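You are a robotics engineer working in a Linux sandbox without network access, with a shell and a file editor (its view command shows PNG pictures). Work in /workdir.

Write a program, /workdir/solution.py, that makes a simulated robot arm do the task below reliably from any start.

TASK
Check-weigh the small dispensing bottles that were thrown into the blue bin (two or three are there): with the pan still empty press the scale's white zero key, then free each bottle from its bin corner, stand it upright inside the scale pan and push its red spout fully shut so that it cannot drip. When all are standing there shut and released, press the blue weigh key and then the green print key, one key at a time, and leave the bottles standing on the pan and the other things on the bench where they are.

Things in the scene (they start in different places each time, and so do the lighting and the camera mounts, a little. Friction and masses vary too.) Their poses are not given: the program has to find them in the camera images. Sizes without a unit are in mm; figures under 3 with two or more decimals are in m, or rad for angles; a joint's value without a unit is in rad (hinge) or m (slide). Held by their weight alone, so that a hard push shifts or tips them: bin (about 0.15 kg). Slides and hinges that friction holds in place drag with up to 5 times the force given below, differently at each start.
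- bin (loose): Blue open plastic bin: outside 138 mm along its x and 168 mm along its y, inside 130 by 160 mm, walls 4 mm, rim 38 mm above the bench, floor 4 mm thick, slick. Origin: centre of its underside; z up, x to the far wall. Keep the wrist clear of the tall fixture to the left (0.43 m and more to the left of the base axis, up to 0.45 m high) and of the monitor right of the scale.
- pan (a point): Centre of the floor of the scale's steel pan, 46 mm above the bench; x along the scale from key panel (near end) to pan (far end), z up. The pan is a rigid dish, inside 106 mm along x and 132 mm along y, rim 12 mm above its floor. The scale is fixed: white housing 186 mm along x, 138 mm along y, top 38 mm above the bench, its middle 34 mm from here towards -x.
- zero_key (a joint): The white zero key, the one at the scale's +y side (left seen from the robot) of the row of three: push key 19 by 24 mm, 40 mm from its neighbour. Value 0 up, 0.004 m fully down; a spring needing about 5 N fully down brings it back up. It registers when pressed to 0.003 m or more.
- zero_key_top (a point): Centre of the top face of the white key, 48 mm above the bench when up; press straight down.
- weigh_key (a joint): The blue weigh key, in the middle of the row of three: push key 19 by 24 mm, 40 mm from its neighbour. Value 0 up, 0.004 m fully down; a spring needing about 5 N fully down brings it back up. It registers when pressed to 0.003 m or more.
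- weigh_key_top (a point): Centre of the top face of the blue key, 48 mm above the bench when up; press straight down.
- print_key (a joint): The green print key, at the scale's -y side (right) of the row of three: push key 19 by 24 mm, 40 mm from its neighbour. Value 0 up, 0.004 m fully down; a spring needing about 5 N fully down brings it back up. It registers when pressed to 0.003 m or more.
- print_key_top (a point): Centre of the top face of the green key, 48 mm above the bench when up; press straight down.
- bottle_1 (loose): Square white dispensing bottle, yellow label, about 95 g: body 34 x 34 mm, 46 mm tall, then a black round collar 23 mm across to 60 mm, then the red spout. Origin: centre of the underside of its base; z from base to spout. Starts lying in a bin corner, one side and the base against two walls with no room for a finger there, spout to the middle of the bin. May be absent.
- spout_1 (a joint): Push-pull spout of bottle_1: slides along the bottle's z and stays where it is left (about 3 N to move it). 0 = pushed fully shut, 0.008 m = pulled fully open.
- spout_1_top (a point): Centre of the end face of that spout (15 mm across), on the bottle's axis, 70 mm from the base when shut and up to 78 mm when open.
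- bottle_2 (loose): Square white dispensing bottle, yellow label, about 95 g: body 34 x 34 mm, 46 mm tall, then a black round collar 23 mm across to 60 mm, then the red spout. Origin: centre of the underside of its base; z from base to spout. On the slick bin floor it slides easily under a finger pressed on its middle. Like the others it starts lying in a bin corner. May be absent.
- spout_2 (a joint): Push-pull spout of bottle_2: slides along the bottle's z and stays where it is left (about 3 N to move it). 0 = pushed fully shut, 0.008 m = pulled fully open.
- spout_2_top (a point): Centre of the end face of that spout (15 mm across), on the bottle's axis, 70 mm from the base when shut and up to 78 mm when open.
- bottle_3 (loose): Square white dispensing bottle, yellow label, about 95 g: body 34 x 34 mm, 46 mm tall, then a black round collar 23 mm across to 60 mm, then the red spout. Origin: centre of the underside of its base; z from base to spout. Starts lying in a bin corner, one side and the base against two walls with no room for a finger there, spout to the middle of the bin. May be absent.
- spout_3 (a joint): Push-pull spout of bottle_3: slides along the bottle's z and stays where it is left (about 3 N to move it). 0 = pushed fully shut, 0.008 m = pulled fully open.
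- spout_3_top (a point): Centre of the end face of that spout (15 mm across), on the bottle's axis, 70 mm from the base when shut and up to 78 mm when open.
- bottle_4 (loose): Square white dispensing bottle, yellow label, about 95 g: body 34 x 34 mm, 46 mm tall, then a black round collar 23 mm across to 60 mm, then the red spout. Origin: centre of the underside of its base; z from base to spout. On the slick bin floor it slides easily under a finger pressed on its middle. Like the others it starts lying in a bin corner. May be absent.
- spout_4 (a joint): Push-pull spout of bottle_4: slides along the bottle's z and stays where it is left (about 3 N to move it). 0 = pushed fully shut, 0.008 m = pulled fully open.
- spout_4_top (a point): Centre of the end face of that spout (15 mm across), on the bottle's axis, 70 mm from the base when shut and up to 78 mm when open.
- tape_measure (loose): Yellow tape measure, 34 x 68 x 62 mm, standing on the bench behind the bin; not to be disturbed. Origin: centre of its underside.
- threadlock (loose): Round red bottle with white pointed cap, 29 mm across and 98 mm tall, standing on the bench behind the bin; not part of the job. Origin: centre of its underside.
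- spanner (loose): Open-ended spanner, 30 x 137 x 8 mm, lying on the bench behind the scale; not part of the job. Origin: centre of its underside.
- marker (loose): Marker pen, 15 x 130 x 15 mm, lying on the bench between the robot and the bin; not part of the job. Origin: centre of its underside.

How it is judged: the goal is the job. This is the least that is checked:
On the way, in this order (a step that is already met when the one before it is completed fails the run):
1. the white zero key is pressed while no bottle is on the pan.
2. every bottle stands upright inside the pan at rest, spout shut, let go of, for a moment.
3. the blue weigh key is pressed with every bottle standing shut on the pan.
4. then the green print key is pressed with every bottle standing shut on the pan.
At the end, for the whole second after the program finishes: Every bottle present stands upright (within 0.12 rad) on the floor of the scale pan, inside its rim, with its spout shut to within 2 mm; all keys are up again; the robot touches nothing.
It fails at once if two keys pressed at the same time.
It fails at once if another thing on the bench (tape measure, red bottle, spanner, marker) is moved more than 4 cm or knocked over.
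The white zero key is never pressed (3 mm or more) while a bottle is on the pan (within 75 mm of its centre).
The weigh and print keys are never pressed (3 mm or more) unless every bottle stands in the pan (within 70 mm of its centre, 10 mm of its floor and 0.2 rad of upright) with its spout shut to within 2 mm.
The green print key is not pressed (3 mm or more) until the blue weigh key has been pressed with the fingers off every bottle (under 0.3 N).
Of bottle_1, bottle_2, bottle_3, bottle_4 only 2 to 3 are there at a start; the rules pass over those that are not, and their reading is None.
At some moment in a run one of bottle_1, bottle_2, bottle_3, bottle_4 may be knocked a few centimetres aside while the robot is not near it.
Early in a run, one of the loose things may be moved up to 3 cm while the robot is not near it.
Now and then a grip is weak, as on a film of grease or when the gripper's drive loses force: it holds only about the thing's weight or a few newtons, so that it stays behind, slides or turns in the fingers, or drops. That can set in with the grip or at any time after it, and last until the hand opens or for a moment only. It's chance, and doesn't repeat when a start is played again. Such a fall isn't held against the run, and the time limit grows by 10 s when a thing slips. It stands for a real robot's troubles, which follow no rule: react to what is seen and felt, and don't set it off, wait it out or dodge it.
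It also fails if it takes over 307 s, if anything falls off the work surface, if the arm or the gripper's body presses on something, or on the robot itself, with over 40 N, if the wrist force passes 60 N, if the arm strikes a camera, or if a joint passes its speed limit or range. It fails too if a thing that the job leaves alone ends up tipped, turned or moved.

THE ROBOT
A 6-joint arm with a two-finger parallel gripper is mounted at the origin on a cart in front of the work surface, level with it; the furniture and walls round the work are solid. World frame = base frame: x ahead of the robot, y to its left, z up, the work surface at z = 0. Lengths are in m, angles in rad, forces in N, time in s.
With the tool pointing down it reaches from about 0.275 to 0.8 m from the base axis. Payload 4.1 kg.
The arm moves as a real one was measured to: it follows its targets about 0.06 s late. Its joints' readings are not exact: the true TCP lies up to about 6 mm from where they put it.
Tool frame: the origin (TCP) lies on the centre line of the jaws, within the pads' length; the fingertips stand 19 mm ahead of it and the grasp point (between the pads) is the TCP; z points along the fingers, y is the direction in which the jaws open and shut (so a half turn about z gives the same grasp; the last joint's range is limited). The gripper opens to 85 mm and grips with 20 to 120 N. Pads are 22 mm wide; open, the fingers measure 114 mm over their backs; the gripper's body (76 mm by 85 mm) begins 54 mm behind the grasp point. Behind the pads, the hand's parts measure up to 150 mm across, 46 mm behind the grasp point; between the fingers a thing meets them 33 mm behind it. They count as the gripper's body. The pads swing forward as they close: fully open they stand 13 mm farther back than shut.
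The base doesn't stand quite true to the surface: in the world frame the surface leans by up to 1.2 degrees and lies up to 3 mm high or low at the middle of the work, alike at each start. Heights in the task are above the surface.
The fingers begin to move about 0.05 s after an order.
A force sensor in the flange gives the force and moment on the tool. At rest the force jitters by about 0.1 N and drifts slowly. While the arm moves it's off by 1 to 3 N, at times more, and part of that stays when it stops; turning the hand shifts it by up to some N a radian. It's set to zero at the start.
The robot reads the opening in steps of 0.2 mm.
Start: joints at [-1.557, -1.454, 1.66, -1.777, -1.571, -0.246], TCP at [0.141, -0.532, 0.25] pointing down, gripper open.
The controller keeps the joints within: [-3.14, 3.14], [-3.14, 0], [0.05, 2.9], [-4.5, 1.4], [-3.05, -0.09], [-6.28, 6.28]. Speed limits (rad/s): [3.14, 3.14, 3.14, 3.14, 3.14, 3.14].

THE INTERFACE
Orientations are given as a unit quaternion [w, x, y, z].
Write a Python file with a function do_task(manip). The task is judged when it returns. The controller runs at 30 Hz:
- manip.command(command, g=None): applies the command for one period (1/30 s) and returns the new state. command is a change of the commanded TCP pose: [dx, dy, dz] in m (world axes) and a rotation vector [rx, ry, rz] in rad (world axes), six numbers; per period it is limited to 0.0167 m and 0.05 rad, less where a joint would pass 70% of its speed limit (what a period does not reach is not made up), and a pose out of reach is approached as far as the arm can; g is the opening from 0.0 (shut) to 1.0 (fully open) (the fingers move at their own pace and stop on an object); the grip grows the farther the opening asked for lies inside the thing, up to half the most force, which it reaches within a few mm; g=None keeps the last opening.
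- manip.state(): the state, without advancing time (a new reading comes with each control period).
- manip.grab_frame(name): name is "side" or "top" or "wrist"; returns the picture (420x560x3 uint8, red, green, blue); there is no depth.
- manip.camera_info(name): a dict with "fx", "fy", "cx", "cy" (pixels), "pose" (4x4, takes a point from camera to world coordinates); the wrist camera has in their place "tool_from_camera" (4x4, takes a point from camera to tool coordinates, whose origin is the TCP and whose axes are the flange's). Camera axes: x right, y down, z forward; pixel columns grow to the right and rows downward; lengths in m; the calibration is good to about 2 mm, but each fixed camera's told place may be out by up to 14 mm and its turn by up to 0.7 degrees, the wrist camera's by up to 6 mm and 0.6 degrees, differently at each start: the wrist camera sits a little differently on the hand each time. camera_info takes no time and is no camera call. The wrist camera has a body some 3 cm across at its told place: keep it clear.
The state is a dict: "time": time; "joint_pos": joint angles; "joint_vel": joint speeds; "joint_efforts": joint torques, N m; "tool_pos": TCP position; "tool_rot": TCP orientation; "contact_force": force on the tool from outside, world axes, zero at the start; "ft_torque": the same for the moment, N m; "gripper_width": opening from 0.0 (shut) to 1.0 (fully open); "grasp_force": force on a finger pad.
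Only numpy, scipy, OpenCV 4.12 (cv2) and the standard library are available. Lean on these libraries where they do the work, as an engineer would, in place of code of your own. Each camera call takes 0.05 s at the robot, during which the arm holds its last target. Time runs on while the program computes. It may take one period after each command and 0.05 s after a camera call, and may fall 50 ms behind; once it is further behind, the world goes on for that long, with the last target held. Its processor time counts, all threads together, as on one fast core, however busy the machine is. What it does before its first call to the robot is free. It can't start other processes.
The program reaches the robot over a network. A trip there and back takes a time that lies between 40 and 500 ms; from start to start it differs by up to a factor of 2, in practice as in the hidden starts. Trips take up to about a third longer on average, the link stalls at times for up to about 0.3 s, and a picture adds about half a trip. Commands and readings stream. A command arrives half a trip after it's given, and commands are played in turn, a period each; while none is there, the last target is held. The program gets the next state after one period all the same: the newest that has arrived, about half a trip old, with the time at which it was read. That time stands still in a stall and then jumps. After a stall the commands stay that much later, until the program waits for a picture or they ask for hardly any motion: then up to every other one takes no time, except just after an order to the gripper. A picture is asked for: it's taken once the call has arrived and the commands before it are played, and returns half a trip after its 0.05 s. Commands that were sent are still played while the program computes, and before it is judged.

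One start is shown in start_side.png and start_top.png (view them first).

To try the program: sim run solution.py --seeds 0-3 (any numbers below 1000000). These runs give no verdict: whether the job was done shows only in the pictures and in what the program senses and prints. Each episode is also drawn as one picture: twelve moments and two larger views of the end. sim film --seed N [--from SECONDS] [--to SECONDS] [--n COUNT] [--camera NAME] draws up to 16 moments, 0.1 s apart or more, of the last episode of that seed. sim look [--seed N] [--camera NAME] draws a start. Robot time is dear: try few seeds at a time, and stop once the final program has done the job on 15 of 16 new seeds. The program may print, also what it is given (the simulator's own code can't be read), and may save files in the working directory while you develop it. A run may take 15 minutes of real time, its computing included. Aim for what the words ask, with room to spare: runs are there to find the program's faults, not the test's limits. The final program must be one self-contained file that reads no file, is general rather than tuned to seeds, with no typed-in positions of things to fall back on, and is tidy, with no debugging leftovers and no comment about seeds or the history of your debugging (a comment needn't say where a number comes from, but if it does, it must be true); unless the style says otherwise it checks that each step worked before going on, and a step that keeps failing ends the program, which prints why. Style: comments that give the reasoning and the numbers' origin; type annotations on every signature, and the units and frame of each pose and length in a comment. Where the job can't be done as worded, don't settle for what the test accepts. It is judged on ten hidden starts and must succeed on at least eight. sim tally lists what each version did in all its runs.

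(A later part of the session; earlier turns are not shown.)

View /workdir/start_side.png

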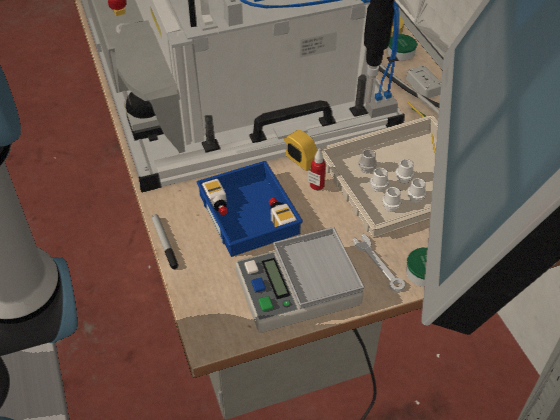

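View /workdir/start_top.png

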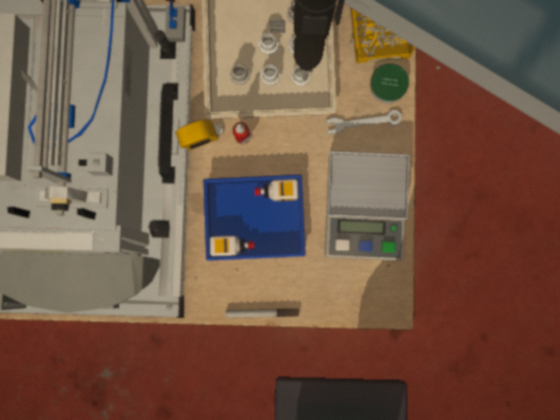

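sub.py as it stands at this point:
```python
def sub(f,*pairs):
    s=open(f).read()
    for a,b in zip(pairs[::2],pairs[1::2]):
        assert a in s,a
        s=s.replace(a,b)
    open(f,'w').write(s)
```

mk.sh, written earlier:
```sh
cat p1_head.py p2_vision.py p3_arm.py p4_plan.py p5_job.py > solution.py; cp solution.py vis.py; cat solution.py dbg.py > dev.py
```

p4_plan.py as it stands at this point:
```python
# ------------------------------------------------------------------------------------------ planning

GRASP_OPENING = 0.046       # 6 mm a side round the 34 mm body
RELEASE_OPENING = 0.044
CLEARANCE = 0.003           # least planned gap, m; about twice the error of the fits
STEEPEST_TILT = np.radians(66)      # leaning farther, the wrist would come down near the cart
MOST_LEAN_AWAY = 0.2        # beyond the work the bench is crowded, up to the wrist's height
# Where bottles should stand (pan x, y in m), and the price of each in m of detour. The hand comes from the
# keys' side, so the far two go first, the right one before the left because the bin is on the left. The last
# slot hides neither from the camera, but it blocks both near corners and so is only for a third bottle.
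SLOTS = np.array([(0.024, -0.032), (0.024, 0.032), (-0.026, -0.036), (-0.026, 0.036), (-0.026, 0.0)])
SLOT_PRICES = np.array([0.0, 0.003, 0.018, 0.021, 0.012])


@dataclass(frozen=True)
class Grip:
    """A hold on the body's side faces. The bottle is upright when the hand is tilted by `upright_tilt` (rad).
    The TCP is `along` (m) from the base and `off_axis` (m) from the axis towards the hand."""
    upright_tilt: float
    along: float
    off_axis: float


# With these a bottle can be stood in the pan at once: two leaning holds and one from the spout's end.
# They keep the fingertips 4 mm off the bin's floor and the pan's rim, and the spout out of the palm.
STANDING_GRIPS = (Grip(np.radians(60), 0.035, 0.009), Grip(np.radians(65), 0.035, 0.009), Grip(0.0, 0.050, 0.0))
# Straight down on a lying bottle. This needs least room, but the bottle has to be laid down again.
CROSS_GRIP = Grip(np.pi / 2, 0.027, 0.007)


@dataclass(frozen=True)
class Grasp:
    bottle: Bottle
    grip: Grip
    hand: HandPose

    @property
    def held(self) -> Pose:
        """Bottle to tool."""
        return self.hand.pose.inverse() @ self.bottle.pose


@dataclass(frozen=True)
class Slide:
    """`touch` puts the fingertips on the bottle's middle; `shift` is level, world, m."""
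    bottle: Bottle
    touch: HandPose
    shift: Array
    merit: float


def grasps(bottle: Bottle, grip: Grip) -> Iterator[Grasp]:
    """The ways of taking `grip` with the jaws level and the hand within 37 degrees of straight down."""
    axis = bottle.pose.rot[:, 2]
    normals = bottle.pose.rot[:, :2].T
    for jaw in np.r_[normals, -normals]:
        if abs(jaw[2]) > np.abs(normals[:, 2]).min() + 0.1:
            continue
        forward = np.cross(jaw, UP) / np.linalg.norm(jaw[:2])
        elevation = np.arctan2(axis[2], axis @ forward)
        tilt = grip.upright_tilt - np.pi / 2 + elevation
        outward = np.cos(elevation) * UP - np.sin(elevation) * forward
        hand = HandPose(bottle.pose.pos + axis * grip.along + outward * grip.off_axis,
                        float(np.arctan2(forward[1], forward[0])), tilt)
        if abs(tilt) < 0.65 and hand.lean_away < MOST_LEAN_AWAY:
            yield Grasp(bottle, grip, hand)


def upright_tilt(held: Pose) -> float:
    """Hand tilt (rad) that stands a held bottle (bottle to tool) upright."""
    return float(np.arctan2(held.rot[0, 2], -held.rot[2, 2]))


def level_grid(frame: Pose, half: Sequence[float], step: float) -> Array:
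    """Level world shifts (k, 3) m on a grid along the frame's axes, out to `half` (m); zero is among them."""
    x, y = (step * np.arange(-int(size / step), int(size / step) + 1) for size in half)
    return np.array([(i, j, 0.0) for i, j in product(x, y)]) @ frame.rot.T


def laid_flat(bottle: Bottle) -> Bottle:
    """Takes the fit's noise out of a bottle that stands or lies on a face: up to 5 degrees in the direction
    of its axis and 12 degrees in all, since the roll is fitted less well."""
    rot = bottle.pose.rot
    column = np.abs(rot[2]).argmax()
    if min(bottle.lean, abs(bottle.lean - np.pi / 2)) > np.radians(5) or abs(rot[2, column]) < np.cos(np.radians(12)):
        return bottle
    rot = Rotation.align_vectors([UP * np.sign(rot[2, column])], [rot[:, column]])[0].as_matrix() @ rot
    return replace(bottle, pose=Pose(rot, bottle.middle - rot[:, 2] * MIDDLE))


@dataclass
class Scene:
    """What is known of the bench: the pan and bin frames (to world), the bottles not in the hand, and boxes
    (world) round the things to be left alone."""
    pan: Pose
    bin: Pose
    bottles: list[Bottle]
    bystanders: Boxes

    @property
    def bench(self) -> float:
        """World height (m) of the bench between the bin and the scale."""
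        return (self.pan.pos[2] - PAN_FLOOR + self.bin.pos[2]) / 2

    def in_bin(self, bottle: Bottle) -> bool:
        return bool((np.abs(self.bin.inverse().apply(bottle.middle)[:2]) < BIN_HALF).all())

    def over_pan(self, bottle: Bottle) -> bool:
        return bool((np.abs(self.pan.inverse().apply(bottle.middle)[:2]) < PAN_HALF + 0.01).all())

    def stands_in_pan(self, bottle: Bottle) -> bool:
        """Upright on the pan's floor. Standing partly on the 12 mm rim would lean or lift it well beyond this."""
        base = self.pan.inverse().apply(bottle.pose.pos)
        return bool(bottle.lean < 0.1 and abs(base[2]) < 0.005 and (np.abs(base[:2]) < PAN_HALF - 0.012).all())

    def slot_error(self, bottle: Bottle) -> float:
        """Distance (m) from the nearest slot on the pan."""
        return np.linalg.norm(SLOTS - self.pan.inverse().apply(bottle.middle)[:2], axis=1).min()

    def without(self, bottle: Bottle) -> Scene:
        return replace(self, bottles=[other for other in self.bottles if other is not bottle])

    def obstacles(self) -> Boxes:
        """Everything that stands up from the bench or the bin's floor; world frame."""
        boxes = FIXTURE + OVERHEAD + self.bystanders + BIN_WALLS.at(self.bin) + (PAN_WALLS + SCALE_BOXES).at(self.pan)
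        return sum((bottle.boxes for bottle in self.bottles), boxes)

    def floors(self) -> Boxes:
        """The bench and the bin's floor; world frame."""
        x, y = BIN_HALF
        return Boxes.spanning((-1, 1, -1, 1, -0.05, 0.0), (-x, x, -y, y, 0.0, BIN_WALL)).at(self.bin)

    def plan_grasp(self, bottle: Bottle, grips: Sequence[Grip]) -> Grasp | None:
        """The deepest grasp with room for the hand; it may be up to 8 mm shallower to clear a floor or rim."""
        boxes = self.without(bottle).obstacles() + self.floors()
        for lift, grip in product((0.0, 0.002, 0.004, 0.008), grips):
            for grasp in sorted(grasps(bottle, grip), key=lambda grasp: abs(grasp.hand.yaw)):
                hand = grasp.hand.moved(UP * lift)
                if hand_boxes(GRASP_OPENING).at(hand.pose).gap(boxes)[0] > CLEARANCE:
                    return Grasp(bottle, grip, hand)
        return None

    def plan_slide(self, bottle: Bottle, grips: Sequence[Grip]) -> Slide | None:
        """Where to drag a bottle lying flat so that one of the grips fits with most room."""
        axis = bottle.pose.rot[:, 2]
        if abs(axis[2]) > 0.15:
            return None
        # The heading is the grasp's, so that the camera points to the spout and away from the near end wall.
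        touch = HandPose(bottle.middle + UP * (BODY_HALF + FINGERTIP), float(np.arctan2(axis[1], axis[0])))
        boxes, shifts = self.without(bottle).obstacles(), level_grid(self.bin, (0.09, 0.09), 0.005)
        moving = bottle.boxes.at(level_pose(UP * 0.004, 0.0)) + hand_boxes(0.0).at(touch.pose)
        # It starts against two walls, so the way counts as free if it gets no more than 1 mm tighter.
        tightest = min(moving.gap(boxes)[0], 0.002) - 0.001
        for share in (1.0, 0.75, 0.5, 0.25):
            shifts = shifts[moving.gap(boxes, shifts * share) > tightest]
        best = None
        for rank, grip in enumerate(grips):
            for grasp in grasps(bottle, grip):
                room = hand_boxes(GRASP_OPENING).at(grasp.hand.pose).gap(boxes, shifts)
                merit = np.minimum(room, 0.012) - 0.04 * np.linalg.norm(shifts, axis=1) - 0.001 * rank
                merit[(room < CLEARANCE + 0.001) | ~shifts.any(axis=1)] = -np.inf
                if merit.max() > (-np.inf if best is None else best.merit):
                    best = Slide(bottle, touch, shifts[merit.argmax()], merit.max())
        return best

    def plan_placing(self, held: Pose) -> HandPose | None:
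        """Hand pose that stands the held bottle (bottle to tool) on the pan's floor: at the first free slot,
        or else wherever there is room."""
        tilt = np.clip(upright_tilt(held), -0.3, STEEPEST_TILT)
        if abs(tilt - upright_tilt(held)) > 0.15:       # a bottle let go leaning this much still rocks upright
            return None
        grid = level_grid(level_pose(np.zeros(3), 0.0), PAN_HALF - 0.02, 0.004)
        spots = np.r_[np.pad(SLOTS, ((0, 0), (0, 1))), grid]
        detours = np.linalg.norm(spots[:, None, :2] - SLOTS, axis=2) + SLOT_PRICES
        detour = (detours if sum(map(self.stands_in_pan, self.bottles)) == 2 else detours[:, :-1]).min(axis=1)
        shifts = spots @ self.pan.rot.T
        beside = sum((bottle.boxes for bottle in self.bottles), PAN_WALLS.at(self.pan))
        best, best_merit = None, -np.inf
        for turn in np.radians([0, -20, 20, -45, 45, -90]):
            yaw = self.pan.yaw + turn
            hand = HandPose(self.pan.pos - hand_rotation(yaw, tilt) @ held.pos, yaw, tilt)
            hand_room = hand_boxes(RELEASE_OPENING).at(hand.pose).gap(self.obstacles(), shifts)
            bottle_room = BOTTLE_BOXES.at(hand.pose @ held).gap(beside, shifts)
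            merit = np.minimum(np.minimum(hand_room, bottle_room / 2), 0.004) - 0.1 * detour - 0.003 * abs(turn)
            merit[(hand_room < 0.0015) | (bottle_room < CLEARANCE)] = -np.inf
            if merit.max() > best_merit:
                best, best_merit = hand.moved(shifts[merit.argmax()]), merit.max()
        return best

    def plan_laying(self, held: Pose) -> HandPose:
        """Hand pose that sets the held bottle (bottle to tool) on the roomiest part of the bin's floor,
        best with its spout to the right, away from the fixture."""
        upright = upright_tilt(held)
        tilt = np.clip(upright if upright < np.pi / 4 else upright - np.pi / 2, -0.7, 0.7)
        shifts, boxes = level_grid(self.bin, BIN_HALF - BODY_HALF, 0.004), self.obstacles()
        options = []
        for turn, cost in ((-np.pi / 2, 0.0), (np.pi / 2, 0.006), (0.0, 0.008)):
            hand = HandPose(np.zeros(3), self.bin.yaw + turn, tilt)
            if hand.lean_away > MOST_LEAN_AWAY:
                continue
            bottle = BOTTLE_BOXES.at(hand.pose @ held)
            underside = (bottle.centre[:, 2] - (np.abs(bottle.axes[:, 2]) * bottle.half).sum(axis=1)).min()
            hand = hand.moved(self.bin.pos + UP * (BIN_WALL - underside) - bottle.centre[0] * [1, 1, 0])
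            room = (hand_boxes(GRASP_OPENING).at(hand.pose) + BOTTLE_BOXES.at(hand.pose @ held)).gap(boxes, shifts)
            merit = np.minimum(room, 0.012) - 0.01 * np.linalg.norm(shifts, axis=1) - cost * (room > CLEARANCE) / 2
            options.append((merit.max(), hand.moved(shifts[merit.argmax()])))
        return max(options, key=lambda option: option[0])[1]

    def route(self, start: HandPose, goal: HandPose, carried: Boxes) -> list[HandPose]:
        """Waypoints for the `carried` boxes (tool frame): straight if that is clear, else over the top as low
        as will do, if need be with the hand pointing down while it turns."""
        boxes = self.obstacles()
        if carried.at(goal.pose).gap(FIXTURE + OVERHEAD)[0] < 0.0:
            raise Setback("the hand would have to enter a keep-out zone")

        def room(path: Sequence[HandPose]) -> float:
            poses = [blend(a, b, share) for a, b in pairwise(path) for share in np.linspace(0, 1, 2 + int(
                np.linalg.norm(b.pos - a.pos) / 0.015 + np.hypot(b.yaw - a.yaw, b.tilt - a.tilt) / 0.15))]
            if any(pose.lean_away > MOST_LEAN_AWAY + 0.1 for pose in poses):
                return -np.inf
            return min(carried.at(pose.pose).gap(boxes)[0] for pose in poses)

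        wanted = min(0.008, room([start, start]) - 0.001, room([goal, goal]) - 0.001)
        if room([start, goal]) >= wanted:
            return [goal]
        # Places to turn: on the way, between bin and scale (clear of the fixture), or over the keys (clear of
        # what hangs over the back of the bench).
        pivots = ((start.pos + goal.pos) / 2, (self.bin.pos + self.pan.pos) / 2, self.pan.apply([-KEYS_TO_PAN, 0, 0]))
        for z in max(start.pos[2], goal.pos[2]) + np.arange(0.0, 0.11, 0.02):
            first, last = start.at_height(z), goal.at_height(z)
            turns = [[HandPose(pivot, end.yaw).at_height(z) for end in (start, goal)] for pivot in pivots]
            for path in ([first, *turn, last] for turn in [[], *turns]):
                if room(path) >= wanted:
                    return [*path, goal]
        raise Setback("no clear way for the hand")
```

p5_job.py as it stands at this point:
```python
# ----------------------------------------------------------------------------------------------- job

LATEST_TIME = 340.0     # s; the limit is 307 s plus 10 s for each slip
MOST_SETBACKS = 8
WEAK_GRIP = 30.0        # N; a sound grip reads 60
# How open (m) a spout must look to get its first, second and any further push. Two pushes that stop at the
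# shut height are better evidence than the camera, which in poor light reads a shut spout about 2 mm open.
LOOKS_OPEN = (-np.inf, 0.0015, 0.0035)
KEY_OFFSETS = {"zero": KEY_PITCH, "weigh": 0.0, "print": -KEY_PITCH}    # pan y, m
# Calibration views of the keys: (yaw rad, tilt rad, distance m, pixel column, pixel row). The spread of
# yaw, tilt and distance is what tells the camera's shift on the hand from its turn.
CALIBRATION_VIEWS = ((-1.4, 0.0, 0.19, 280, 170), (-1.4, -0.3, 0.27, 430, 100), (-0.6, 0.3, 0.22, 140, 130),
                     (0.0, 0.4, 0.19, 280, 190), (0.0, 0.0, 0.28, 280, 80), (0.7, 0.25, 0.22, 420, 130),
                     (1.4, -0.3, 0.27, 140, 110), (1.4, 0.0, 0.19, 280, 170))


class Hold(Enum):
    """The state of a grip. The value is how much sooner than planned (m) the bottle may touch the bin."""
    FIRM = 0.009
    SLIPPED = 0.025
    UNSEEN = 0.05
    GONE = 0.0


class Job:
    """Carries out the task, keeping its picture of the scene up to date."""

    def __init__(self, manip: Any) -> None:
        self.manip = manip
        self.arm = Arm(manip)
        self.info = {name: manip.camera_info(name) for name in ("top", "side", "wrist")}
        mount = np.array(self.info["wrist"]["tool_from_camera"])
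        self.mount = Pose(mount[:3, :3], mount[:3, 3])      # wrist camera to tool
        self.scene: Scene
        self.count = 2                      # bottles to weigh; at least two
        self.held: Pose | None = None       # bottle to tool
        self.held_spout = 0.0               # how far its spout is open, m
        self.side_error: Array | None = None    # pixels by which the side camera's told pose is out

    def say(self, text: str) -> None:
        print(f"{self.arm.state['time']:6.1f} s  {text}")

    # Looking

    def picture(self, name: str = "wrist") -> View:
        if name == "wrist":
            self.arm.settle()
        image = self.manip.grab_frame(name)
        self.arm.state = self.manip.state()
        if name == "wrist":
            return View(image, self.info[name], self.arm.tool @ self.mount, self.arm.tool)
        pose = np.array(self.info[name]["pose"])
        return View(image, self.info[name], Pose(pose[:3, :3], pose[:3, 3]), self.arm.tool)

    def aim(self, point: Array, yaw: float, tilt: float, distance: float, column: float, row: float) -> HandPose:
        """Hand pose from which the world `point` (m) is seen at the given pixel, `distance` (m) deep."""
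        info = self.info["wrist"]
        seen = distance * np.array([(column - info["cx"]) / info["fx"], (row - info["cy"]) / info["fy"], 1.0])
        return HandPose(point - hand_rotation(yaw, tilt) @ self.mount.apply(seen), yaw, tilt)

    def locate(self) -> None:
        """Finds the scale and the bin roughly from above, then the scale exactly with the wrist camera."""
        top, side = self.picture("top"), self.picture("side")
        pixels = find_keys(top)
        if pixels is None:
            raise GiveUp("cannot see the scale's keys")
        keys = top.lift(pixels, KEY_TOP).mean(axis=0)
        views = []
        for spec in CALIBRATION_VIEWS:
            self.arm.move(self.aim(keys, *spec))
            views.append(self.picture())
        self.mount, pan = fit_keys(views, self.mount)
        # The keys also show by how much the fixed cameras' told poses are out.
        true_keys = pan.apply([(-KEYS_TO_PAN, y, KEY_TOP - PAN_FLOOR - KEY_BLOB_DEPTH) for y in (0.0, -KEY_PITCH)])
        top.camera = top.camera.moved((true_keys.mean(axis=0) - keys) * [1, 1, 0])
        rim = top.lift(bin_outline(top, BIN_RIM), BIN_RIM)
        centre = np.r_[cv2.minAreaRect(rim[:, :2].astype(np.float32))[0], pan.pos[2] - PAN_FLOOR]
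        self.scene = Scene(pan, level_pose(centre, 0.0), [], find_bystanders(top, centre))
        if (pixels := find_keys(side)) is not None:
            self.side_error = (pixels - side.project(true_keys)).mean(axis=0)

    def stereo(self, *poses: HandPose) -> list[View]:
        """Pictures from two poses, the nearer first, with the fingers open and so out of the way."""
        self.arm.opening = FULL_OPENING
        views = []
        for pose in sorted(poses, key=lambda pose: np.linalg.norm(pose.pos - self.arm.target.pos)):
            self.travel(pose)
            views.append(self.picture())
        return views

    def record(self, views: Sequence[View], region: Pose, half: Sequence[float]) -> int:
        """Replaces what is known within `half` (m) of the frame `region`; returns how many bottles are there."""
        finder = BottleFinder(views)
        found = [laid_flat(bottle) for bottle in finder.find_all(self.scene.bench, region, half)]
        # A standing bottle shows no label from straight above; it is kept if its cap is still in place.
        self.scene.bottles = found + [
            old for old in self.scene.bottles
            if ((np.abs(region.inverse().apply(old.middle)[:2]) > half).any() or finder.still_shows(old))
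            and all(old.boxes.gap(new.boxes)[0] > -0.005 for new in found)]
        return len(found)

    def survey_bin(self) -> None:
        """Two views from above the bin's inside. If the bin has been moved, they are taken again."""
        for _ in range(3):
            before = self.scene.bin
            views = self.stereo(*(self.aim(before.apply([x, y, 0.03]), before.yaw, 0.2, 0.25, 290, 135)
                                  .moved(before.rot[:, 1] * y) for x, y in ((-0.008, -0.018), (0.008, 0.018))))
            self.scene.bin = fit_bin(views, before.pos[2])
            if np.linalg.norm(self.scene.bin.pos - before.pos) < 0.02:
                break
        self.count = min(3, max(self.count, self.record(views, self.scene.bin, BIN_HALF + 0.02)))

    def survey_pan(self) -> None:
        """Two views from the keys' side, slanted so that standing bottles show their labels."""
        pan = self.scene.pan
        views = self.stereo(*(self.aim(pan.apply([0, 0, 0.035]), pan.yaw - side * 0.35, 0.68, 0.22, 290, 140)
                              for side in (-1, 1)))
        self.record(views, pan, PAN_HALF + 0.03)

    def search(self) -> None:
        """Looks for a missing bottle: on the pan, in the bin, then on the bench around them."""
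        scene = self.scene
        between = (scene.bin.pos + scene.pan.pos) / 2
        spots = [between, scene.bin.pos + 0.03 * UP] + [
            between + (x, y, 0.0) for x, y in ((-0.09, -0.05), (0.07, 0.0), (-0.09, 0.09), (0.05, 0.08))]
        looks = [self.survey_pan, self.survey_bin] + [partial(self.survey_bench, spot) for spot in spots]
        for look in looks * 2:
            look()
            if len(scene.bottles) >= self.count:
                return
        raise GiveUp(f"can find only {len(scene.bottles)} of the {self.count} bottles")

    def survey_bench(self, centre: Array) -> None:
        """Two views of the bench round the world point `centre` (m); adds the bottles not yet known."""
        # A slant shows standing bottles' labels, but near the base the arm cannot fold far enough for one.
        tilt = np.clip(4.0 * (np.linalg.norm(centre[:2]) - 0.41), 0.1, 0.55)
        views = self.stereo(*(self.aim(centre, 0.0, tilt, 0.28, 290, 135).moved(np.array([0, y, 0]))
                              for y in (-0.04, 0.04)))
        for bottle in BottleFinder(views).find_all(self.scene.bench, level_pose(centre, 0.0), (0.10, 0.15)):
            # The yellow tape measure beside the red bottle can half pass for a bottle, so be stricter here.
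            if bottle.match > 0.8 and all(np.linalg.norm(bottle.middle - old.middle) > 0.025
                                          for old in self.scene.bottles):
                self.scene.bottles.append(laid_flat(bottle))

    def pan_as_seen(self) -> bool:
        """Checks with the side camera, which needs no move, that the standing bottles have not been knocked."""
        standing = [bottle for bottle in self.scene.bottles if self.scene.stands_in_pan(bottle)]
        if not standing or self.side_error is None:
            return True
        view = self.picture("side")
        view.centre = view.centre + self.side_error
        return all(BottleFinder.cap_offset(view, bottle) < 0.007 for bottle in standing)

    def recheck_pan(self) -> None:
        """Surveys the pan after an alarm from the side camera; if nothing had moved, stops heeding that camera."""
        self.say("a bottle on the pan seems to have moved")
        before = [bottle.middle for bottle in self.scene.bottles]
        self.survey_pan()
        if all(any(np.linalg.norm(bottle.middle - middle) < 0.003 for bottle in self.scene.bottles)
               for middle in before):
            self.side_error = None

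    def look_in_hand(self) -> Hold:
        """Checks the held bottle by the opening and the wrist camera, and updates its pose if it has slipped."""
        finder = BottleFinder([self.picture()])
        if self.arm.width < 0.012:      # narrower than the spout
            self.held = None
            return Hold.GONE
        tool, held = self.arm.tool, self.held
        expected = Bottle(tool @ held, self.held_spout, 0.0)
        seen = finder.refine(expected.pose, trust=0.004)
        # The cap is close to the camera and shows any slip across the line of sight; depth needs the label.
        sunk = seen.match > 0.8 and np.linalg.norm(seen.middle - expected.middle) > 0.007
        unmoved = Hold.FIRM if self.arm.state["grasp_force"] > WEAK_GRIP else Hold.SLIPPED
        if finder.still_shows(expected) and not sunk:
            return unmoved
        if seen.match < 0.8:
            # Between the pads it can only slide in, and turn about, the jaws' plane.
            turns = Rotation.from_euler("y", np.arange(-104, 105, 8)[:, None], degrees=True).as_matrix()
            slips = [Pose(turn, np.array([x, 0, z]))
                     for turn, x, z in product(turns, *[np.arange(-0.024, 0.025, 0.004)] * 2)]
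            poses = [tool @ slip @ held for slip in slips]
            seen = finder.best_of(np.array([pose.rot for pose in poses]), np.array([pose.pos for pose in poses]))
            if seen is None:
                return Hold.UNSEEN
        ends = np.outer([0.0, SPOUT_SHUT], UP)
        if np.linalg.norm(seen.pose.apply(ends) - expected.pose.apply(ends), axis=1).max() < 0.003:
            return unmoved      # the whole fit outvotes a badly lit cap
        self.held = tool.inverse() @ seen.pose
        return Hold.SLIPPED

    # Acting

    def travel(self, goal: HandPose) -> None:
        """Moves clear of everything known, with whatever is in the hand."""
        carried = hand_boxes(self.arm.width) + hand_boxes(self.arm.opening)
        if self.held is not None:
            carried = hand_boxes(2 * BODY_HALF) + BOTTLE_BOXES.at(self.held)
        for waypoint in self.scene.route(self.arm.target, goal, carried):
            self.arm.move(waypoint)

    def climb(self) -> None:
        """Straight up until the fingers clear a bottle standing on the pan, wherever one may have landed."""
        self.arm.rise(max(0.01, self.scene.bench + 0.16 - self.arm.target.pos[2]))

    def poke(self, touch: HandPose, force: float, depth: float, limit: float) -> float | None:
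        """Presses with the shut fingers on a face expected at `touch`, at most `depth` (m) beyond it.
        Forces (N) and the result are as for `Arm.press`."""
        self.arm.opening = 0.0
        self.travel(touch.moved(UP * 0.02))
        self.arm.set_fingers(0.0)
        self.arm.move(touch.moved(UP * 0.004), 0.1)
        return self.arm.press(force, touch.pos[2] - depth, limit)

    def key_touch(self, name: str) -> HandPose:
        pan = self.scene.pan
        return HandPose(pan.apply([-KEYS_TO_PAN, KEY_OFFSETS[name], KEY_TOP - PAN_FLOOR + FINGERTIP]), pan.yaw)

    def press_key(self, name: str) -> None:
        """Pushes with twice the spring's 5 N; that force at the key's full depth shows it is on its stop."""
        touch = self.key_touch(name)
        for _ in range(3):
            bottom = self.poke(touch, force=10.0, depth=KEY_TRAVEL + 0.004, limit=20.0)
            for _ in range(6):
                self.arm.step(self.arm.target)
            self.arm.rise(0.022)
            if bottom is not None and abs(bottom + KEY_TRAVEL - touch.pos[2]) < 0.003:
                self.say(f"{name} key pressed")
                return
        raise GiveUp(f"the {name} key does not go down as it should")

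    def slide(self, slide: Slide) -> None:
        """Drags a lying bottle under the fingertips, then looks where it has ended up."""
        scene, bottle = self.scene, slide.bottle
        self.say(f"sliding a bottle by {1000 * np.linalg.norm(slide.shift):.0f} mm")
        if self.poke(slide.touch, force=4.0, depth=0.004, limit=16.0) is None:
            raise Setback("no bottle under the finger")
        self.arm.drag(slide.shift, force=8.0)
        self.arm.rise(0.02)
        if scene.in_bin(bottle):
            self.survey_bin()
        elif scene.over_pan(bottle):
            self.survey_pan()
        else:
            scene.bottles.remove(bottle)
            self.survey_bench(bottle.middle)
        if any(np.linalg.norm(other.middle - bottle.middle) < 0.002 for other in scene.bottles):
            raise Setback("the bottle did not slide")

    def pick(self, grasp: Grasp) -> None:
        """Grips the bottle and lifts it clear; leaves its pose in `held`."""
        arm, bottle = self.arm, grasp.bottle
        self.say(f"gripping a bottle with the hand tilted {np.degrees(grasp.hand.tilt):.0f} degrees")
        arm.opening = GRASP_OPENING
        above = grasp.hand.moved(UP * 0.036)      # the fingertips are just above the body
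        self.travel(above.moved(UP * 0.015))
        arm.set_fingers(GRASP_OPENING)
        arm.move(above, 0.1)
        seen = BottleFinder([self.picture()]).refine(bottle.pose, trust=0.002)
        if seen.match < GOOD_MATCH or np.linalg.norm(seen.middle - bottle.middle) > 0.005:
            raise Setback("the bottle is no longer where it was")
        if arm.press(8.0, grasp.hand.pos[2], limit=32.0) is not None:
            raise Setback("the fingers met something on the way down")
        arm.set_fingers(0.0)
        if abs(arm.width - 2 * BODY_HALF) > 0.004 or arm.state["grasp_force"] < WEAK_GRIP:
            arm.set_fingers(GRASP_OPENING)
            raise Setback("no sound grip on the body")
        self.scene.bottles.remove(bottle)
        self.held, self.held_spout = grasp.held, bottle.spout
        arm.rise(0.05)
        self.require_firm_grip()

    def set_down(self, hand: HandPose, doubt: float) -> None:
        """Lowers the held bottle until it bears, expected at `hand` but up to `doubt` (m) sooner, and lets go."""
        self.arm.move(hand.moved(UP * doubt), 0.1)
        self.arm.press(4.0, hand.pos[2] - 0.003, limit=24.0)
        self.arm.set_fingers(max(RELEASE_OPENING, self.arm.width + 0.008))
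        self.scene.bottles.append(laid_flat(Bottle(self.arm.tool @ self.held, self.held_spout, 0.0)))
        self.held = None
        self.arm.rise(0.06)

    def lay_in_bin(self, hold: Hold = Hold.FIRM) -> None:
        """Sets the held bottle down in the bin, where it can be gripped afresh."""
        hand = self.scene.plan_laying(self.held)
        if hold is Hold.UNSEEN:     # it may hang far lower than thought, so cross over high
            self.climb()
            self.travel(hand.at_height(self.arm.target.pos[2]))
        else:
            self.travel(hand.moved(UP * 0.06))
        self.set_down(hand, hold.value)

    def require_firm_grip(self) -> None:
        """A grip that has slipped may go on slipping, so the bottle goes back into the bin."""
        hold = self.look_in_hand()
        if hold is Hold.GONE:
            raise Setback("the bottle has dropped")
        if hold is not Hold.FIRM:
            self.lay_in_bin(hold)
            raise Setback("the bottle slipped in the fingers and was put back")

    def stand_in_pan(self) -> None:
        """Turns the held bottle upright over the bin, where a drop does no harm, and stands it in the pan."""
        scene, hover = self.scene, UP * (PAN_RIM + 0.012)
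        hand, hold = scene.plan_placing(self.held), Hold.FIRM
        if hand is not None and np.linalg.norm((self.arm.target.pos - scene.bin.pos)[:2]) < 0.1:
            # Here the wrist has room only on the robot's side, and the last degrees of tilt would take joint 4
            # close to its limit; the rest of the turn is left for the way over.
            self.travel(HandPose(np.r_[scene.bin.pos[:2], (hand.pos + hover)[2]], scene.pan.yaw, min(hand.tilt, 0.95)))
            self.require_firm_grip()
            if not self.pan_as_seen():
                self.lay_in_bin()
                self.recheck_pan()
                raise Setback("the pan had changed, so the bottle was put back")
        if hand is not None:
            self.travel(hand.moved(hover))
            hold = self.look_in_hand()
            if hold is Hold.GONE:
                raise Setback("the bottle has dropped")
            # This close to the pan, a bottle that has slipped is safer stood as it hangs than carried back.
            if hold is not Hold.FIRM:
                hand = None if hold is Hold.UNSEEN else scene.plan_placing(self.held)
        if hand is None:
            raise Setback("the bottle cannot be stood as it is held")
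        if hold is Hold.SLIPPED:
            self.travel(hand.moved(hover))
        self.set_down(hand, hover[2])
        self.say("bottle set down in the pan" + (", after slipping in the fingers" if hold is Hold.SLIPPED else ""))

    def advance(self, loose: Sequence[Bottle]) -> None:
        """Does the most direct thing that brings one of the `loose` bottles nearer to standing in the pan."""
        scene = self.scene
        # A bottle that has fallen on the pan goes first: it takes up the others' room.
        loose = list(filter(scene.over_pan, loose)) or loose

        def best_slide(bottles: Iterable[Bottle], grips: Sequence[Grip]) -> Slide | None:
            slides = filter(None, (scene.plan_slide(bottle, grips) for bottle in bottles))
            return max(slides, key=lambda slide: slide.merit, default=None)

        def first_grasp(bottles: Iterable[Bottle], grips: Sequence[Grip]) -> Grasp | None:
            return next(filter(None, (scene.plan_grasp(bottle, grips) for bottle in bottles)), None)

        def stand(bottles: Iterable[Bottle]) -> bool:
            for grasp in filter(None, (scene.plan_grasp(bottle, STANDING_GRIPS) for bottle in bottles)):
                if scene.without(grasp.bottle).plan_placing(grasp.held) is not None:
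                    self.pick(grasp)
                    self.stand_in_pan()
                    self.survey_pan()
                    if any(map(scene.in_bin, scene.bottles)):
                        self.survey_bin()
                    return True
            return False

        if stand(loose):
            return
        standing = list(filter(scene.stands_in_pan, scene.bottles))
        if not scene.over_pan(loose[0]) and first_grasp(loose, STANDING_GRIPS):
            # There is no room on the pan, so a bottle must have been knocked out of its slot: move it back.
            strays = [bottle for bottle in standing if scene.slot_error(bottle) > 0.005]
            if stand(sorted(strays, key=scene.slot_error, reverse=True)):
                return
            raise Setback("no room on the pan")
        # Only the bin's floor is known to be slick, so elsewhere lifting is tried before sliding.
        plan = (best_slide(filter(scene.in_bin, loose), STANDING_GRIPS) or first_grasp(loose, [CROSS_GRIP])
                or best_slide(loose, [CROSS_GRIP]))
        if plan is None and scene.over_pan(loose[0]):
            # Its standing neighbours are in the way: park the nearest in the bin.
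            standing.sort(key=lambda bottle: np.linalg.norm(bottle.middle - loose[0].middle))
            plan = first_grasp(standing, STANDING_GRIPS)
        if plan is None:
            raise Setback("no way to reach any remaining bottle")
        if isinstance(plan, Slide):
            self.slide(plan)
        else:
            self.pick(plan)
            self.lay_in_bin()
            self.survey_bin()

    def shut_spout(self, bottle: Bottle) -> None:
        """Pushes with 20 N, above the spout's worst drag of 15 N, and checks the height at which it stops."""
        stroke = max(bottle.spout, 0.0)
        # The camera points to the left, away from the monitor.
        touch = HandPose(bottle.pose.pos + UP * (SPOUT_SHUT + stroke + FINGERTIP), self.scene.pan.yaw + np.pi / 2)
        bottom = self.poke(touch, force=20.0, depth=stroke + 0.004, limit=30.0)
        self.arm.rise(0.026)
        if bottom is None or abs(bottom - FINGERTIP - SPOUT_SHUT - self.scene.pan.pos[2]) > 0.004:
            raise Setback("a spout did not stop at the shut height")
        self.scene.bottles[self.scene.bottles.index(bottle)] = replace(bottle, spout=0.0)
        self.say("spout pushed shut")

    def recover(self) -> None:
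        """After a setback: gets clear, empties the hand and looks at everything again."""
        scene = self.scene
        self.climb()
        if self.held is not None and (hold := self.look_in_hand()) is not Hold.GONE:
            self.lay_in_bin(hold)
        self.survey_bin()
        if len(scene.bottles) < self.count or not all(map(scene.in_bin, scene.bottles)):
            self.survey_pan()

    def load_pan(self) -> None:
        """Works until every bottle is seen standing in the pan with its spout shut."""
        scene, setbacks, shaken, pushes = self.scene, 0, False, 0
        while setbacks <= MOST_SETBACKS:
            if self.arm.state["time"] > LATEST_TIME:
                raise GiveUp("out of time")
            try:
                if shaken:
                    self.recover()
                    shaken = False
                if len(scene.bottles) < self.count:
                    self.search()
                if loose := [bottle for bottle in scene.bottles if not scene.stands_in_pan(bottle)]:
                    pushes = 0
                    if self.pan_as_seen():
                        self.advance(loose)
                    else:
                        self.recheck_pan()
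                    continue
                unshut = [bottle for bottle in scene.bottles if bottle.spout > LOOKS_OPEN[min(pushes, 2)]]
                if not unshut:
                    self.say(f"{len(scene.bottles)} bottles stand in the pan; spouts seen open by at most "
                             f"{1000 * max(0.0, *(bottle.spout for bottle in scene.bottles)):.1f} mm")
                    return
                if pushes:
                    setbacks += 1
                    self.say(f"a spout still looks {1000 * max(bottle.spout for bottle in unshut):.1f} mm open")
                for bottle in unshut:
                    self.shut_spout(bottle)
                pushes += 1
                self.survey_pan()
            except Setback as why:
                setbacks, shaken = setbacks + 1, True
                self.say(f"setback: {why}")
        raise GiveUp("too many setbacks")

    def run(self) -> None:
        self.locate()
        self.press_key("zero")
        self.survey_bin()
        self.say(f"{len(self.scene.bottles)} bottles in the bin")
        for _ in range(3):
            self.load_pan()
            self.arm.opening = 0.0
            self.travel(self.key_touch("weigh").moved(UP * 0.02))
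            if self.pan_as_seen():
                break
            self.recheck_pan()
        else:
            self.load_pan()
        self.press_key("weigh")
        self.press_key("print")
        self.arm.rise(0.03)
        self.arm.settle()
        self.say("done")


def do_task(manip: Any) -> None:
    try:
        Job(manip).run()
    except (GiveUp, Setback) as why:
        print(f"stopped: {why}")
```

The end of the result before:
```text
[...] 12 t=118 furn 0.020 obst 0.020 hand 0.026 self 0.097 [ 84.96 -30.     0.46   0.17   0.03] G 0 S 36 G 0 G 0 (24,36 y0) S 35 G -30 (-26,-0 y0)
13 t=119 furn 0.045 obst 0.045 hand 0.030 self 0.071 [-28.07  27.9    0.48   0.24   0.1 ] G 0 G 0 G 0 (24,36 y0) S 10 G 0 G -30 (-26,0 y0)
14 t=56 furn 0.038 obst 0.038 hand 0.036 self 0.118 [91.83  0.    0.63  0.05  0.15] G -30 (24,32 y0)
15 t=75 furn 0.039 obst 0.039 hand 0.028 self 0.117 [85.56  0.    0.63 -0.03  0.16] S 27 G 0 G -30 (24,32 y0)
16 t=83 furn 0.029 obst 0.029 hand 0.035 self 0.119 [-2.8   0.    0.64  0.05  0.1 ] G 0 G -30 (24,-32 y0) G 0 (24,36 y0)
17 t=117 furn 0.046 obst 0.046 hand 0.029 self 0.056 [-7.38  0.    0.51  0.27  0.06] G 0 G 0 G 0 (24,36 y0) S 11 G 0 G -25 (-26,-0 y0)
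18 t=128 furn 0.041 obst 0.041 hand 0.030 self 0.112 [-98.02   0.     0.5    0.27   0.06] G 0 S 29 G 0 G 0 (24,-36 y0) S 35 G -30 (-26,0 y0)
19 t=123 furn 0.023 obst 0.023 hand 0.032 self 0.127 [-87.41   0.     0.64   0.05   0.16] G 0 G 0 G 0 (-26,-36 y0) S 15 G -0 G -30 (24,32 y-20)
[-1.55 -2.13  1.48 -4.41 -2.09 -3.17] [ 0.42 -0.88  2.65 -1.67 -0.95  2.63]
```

```bash
cd /workdir && python - <<'E'
from sub import sub
sub('p4_plan.py','[0, -20, 20, -45, 45, -90]','[0, -20, 20, -45, 45]')
sub('p5_job.py','''        """Pictures from two poses, the nearer first, with the fingers open and so out of the way."""
        self.arm.opening = FULL_OPENING
        views = []
''','''        """Pictures from two poses, the nearer first, with the fingers open and so out of the way.
        Both are moved to the right if the hand would come too near the fixture."""
        self.arm.opening = FULL_OPENING
        shifts = np.outer(np.arange(0.0, 0.1, 0.005), [0.0, -1.0, 0.0])
        room = np.min([hand_boxes(FULL_OPENING).at(pose.pose).gap(FIXTURE, shifts) for pose in poses], axis=0)
        views = []
''','''            self.travel(pose)
            views.append''','''            self.travel(pose.moved(shifts[np.argmax(room > CLEARANCE)]))
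            views.append''')
E
sh mk.sh; for a in "0 1 70" "0 2 50" "1 0 60" "2 0 60"; do python t4.py $a > "d/k${a// /_}.txt" 2>&1 & done; wait; rm d/k0_?_30.txt d/k1_0_20.txt d/k3_0_20.txt; for f in d/k*.txt; do echo $f; grep -c 't=' $f; grep -E 'FAIL|NOROUTE|setback|Error|y-?45' $f; awk '/t=/{if(!n++||$4<a)a=$4; if(n==1||$8<b)b=$8; if(n==1||$10<c)c=$10}END{print a,b,c}' $f; tail -1 $f; done; grep ' G -\?0 ' d/k0_1_70.txt d/k0_2_50.txt
```

```text
d/k0_1_70.txt
70
0.012 0.023 0.046
[-1.55 -2.17  1.48 -4.46 -2.09 -1.98] [ 0.42 -0.86  2.7  -1.67 -0.89  2.03]
d/k0_2_50.txt
50
0.011 0.023 0.055
[-1.55 -2.14  1.48 -4.41 -2.09 -1.95] [ 0.43 -0.88  2.68 -1.66 -0.9   2.06]
d/k1_0_60.txt
62
  NOROUTE HandPose(pos=array([0.48, 0.27, 0.15]), yaw=np.float64(-0.04655105334257589), tilt=np.float64(0.2)) HandPose(pos=array([0.55, 0.28, 0.08]), yaw=2.9893202721147096, tilt=0.0)
39 t=114 furn 0.022 obst 0.022 hand 0.029 self 0.093 [ 87.44 -25.     0.52   0.2    0.03] S 35 setback: the hand would have to enter a keep-out zone G -30 (24,-32 y0) S 30 G -25 (24,32 y0) S 35 G -25 (-26,0 y0)
  NOROUTE HandPose(pos=array([0.46, 0.27, 0.15]), yaw=np.float64(-0.11435679626314618), tilt=np.float64(0.2)) HandPose(pos=array([0.55, 0.28, 0.08]), yaw=-3.0016251588943934, tilt=0.0)
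54 t=116 furn 0.024 obst 0.024 hand 0.030 self 0.090 [ 83.02 -25.     0.5    0.19   0.03] S 43 setback: the hand would have to enter a keep-out zone G -30 (24,-32 y0) S 30 G -25 (24,32 y0) S 30 G -25 (-26,-0 y0)
0.012 0.020 0.045
[-1.55 -2.17  1.48 -4.46 -2.13 -2.75] [ 0.44 -0.87  2.68 -1.67 -0.87  3.28]
d/k2_0_60.txt
60
7 t=75 furn 0.019 obst 0.019 hand 0.008 self 0.108 [-87.53   0.     0.48   0.29   0.06] S 30 G -30 (24,36 y-45)
20 t=69 furn 0.019 obst 0.019 hand 0.005 self 0.085 [ 82.81 -30.     0.51   0.17   0.03] S 35 G -30 (20,32 y-45)
27 t=75 furn 0.027 obst 0.027 hand 0.013 self 0.100 [-87.16   0.     0.54   0.29   0.06] S 30 G -30 (24,36 y-45)
44 t=69 furn 0.024 obst 0.024 hand 0.006 self 0.097 [ 88.2  -30.     0.55   0.17   0.03] S 35 G -30 (20,32 y-45)
0.014 0.005 0.044
[-1.55 -2.17  1.48 -4.45 -2.41 -1.97] [ 0.42 -0.86  2.68 -1.67 -0.86  2.02]
d/k0_1_70.txt:13 t=152 furn 0.014 obst 0.014 hand 0.028 self 0.102 [-79.87   0.     0.5    0.3    0.06] S 30 G -30 (24,-32 y0) K(-8,-12) S 45 G -30 (-28,44 y0) S 65 G 0 (24,-32 y0) G -25 (-26,-36 y0)
d/k0_1_70.txt:15 t=149 furn 0.027 obst 0.027 hand 0.028 self 0.083 [ 87.83 -25.     0.47   0.19   0.03] S 30 G -25 (24,-32 y0) K(-17,-22) S 61 G -30 (-26,36 y0) S 30 G 0 (24,-32 y0) G -30 (-26,-36 y0)
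d/k0_1_70.txt:19 t=135 furn 0.012 obst 0.012 hand 0.025 self 0.113 [ 87.83 -30.     0.52   0.18   0.03] S 35 G -30 (24,-32 y0) K(5,-14) S 32 G -25 (-26,36 y0) S 30 G 0 (24,-32 y0) G -30 (-26,-36 y0)
d/k0_1_70.txt:22 t=136 furn 0.018 obst 0.018 hand 0.024 self 0.115 [ 91.32 -30.     0.52   0.17   0.03] S 35 G -30 (24,-32 y0) K(-15,-17) S 32 G -30 (-24,40 y0) S 35 G 0 (24,-32 y0) G -30 (-26,-36 y0)
d/k0_1_70.txt:29 t=137 furn 0.032 obst 0.032 hand 0.025 self 0.078 [ 85.01 -30.     0.49   0.16   0.04] S 35 G -30 (24,-32 y0) K(-8,-10) S 61 G -30 (-28,44 y0) S 35 G 0 (24,-32 y0) G -30 (-26,-36 y0)
d/k0_1_70.txt:31 t=139 furn 0.024 obst 0.024 hand 0.023 self 0.103 [ 95.53 -30.     0.49   0.17   0.03] S 35 G -30 (24,-32 y0) K(-16,-23) S 50 G -30 (-26,36 y0) S 35 G 0 (24,-32 y0) G -30 (-26,-36 y0)
d/k0_1_70.txt:57 t=141 furn 0.022 obst 0.022 hand 0.027 self 0.107 [ 84.07 -25.     0.45   0.2    0.03] S 35 G -30 (24,-32 y0) K(-1,-24) S 32 G -25 (-26,36 y0) S 35 G 0 (24,-32 y0) G -25 (-26,-36 y0)
d/k0_1_70.txt:59 t=139 furn 0.027 obst 0.027 hand 0.029 self 0.090 [ 89.68 -25.     0.57   0.19   0.03] S 35 G -30 (24,-32 y0) K(-2,-10) S 30 G -25 (-28,44 y0) S 30 G 0 (24,-32 y0) G -25 (-26,-36 y0)
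```

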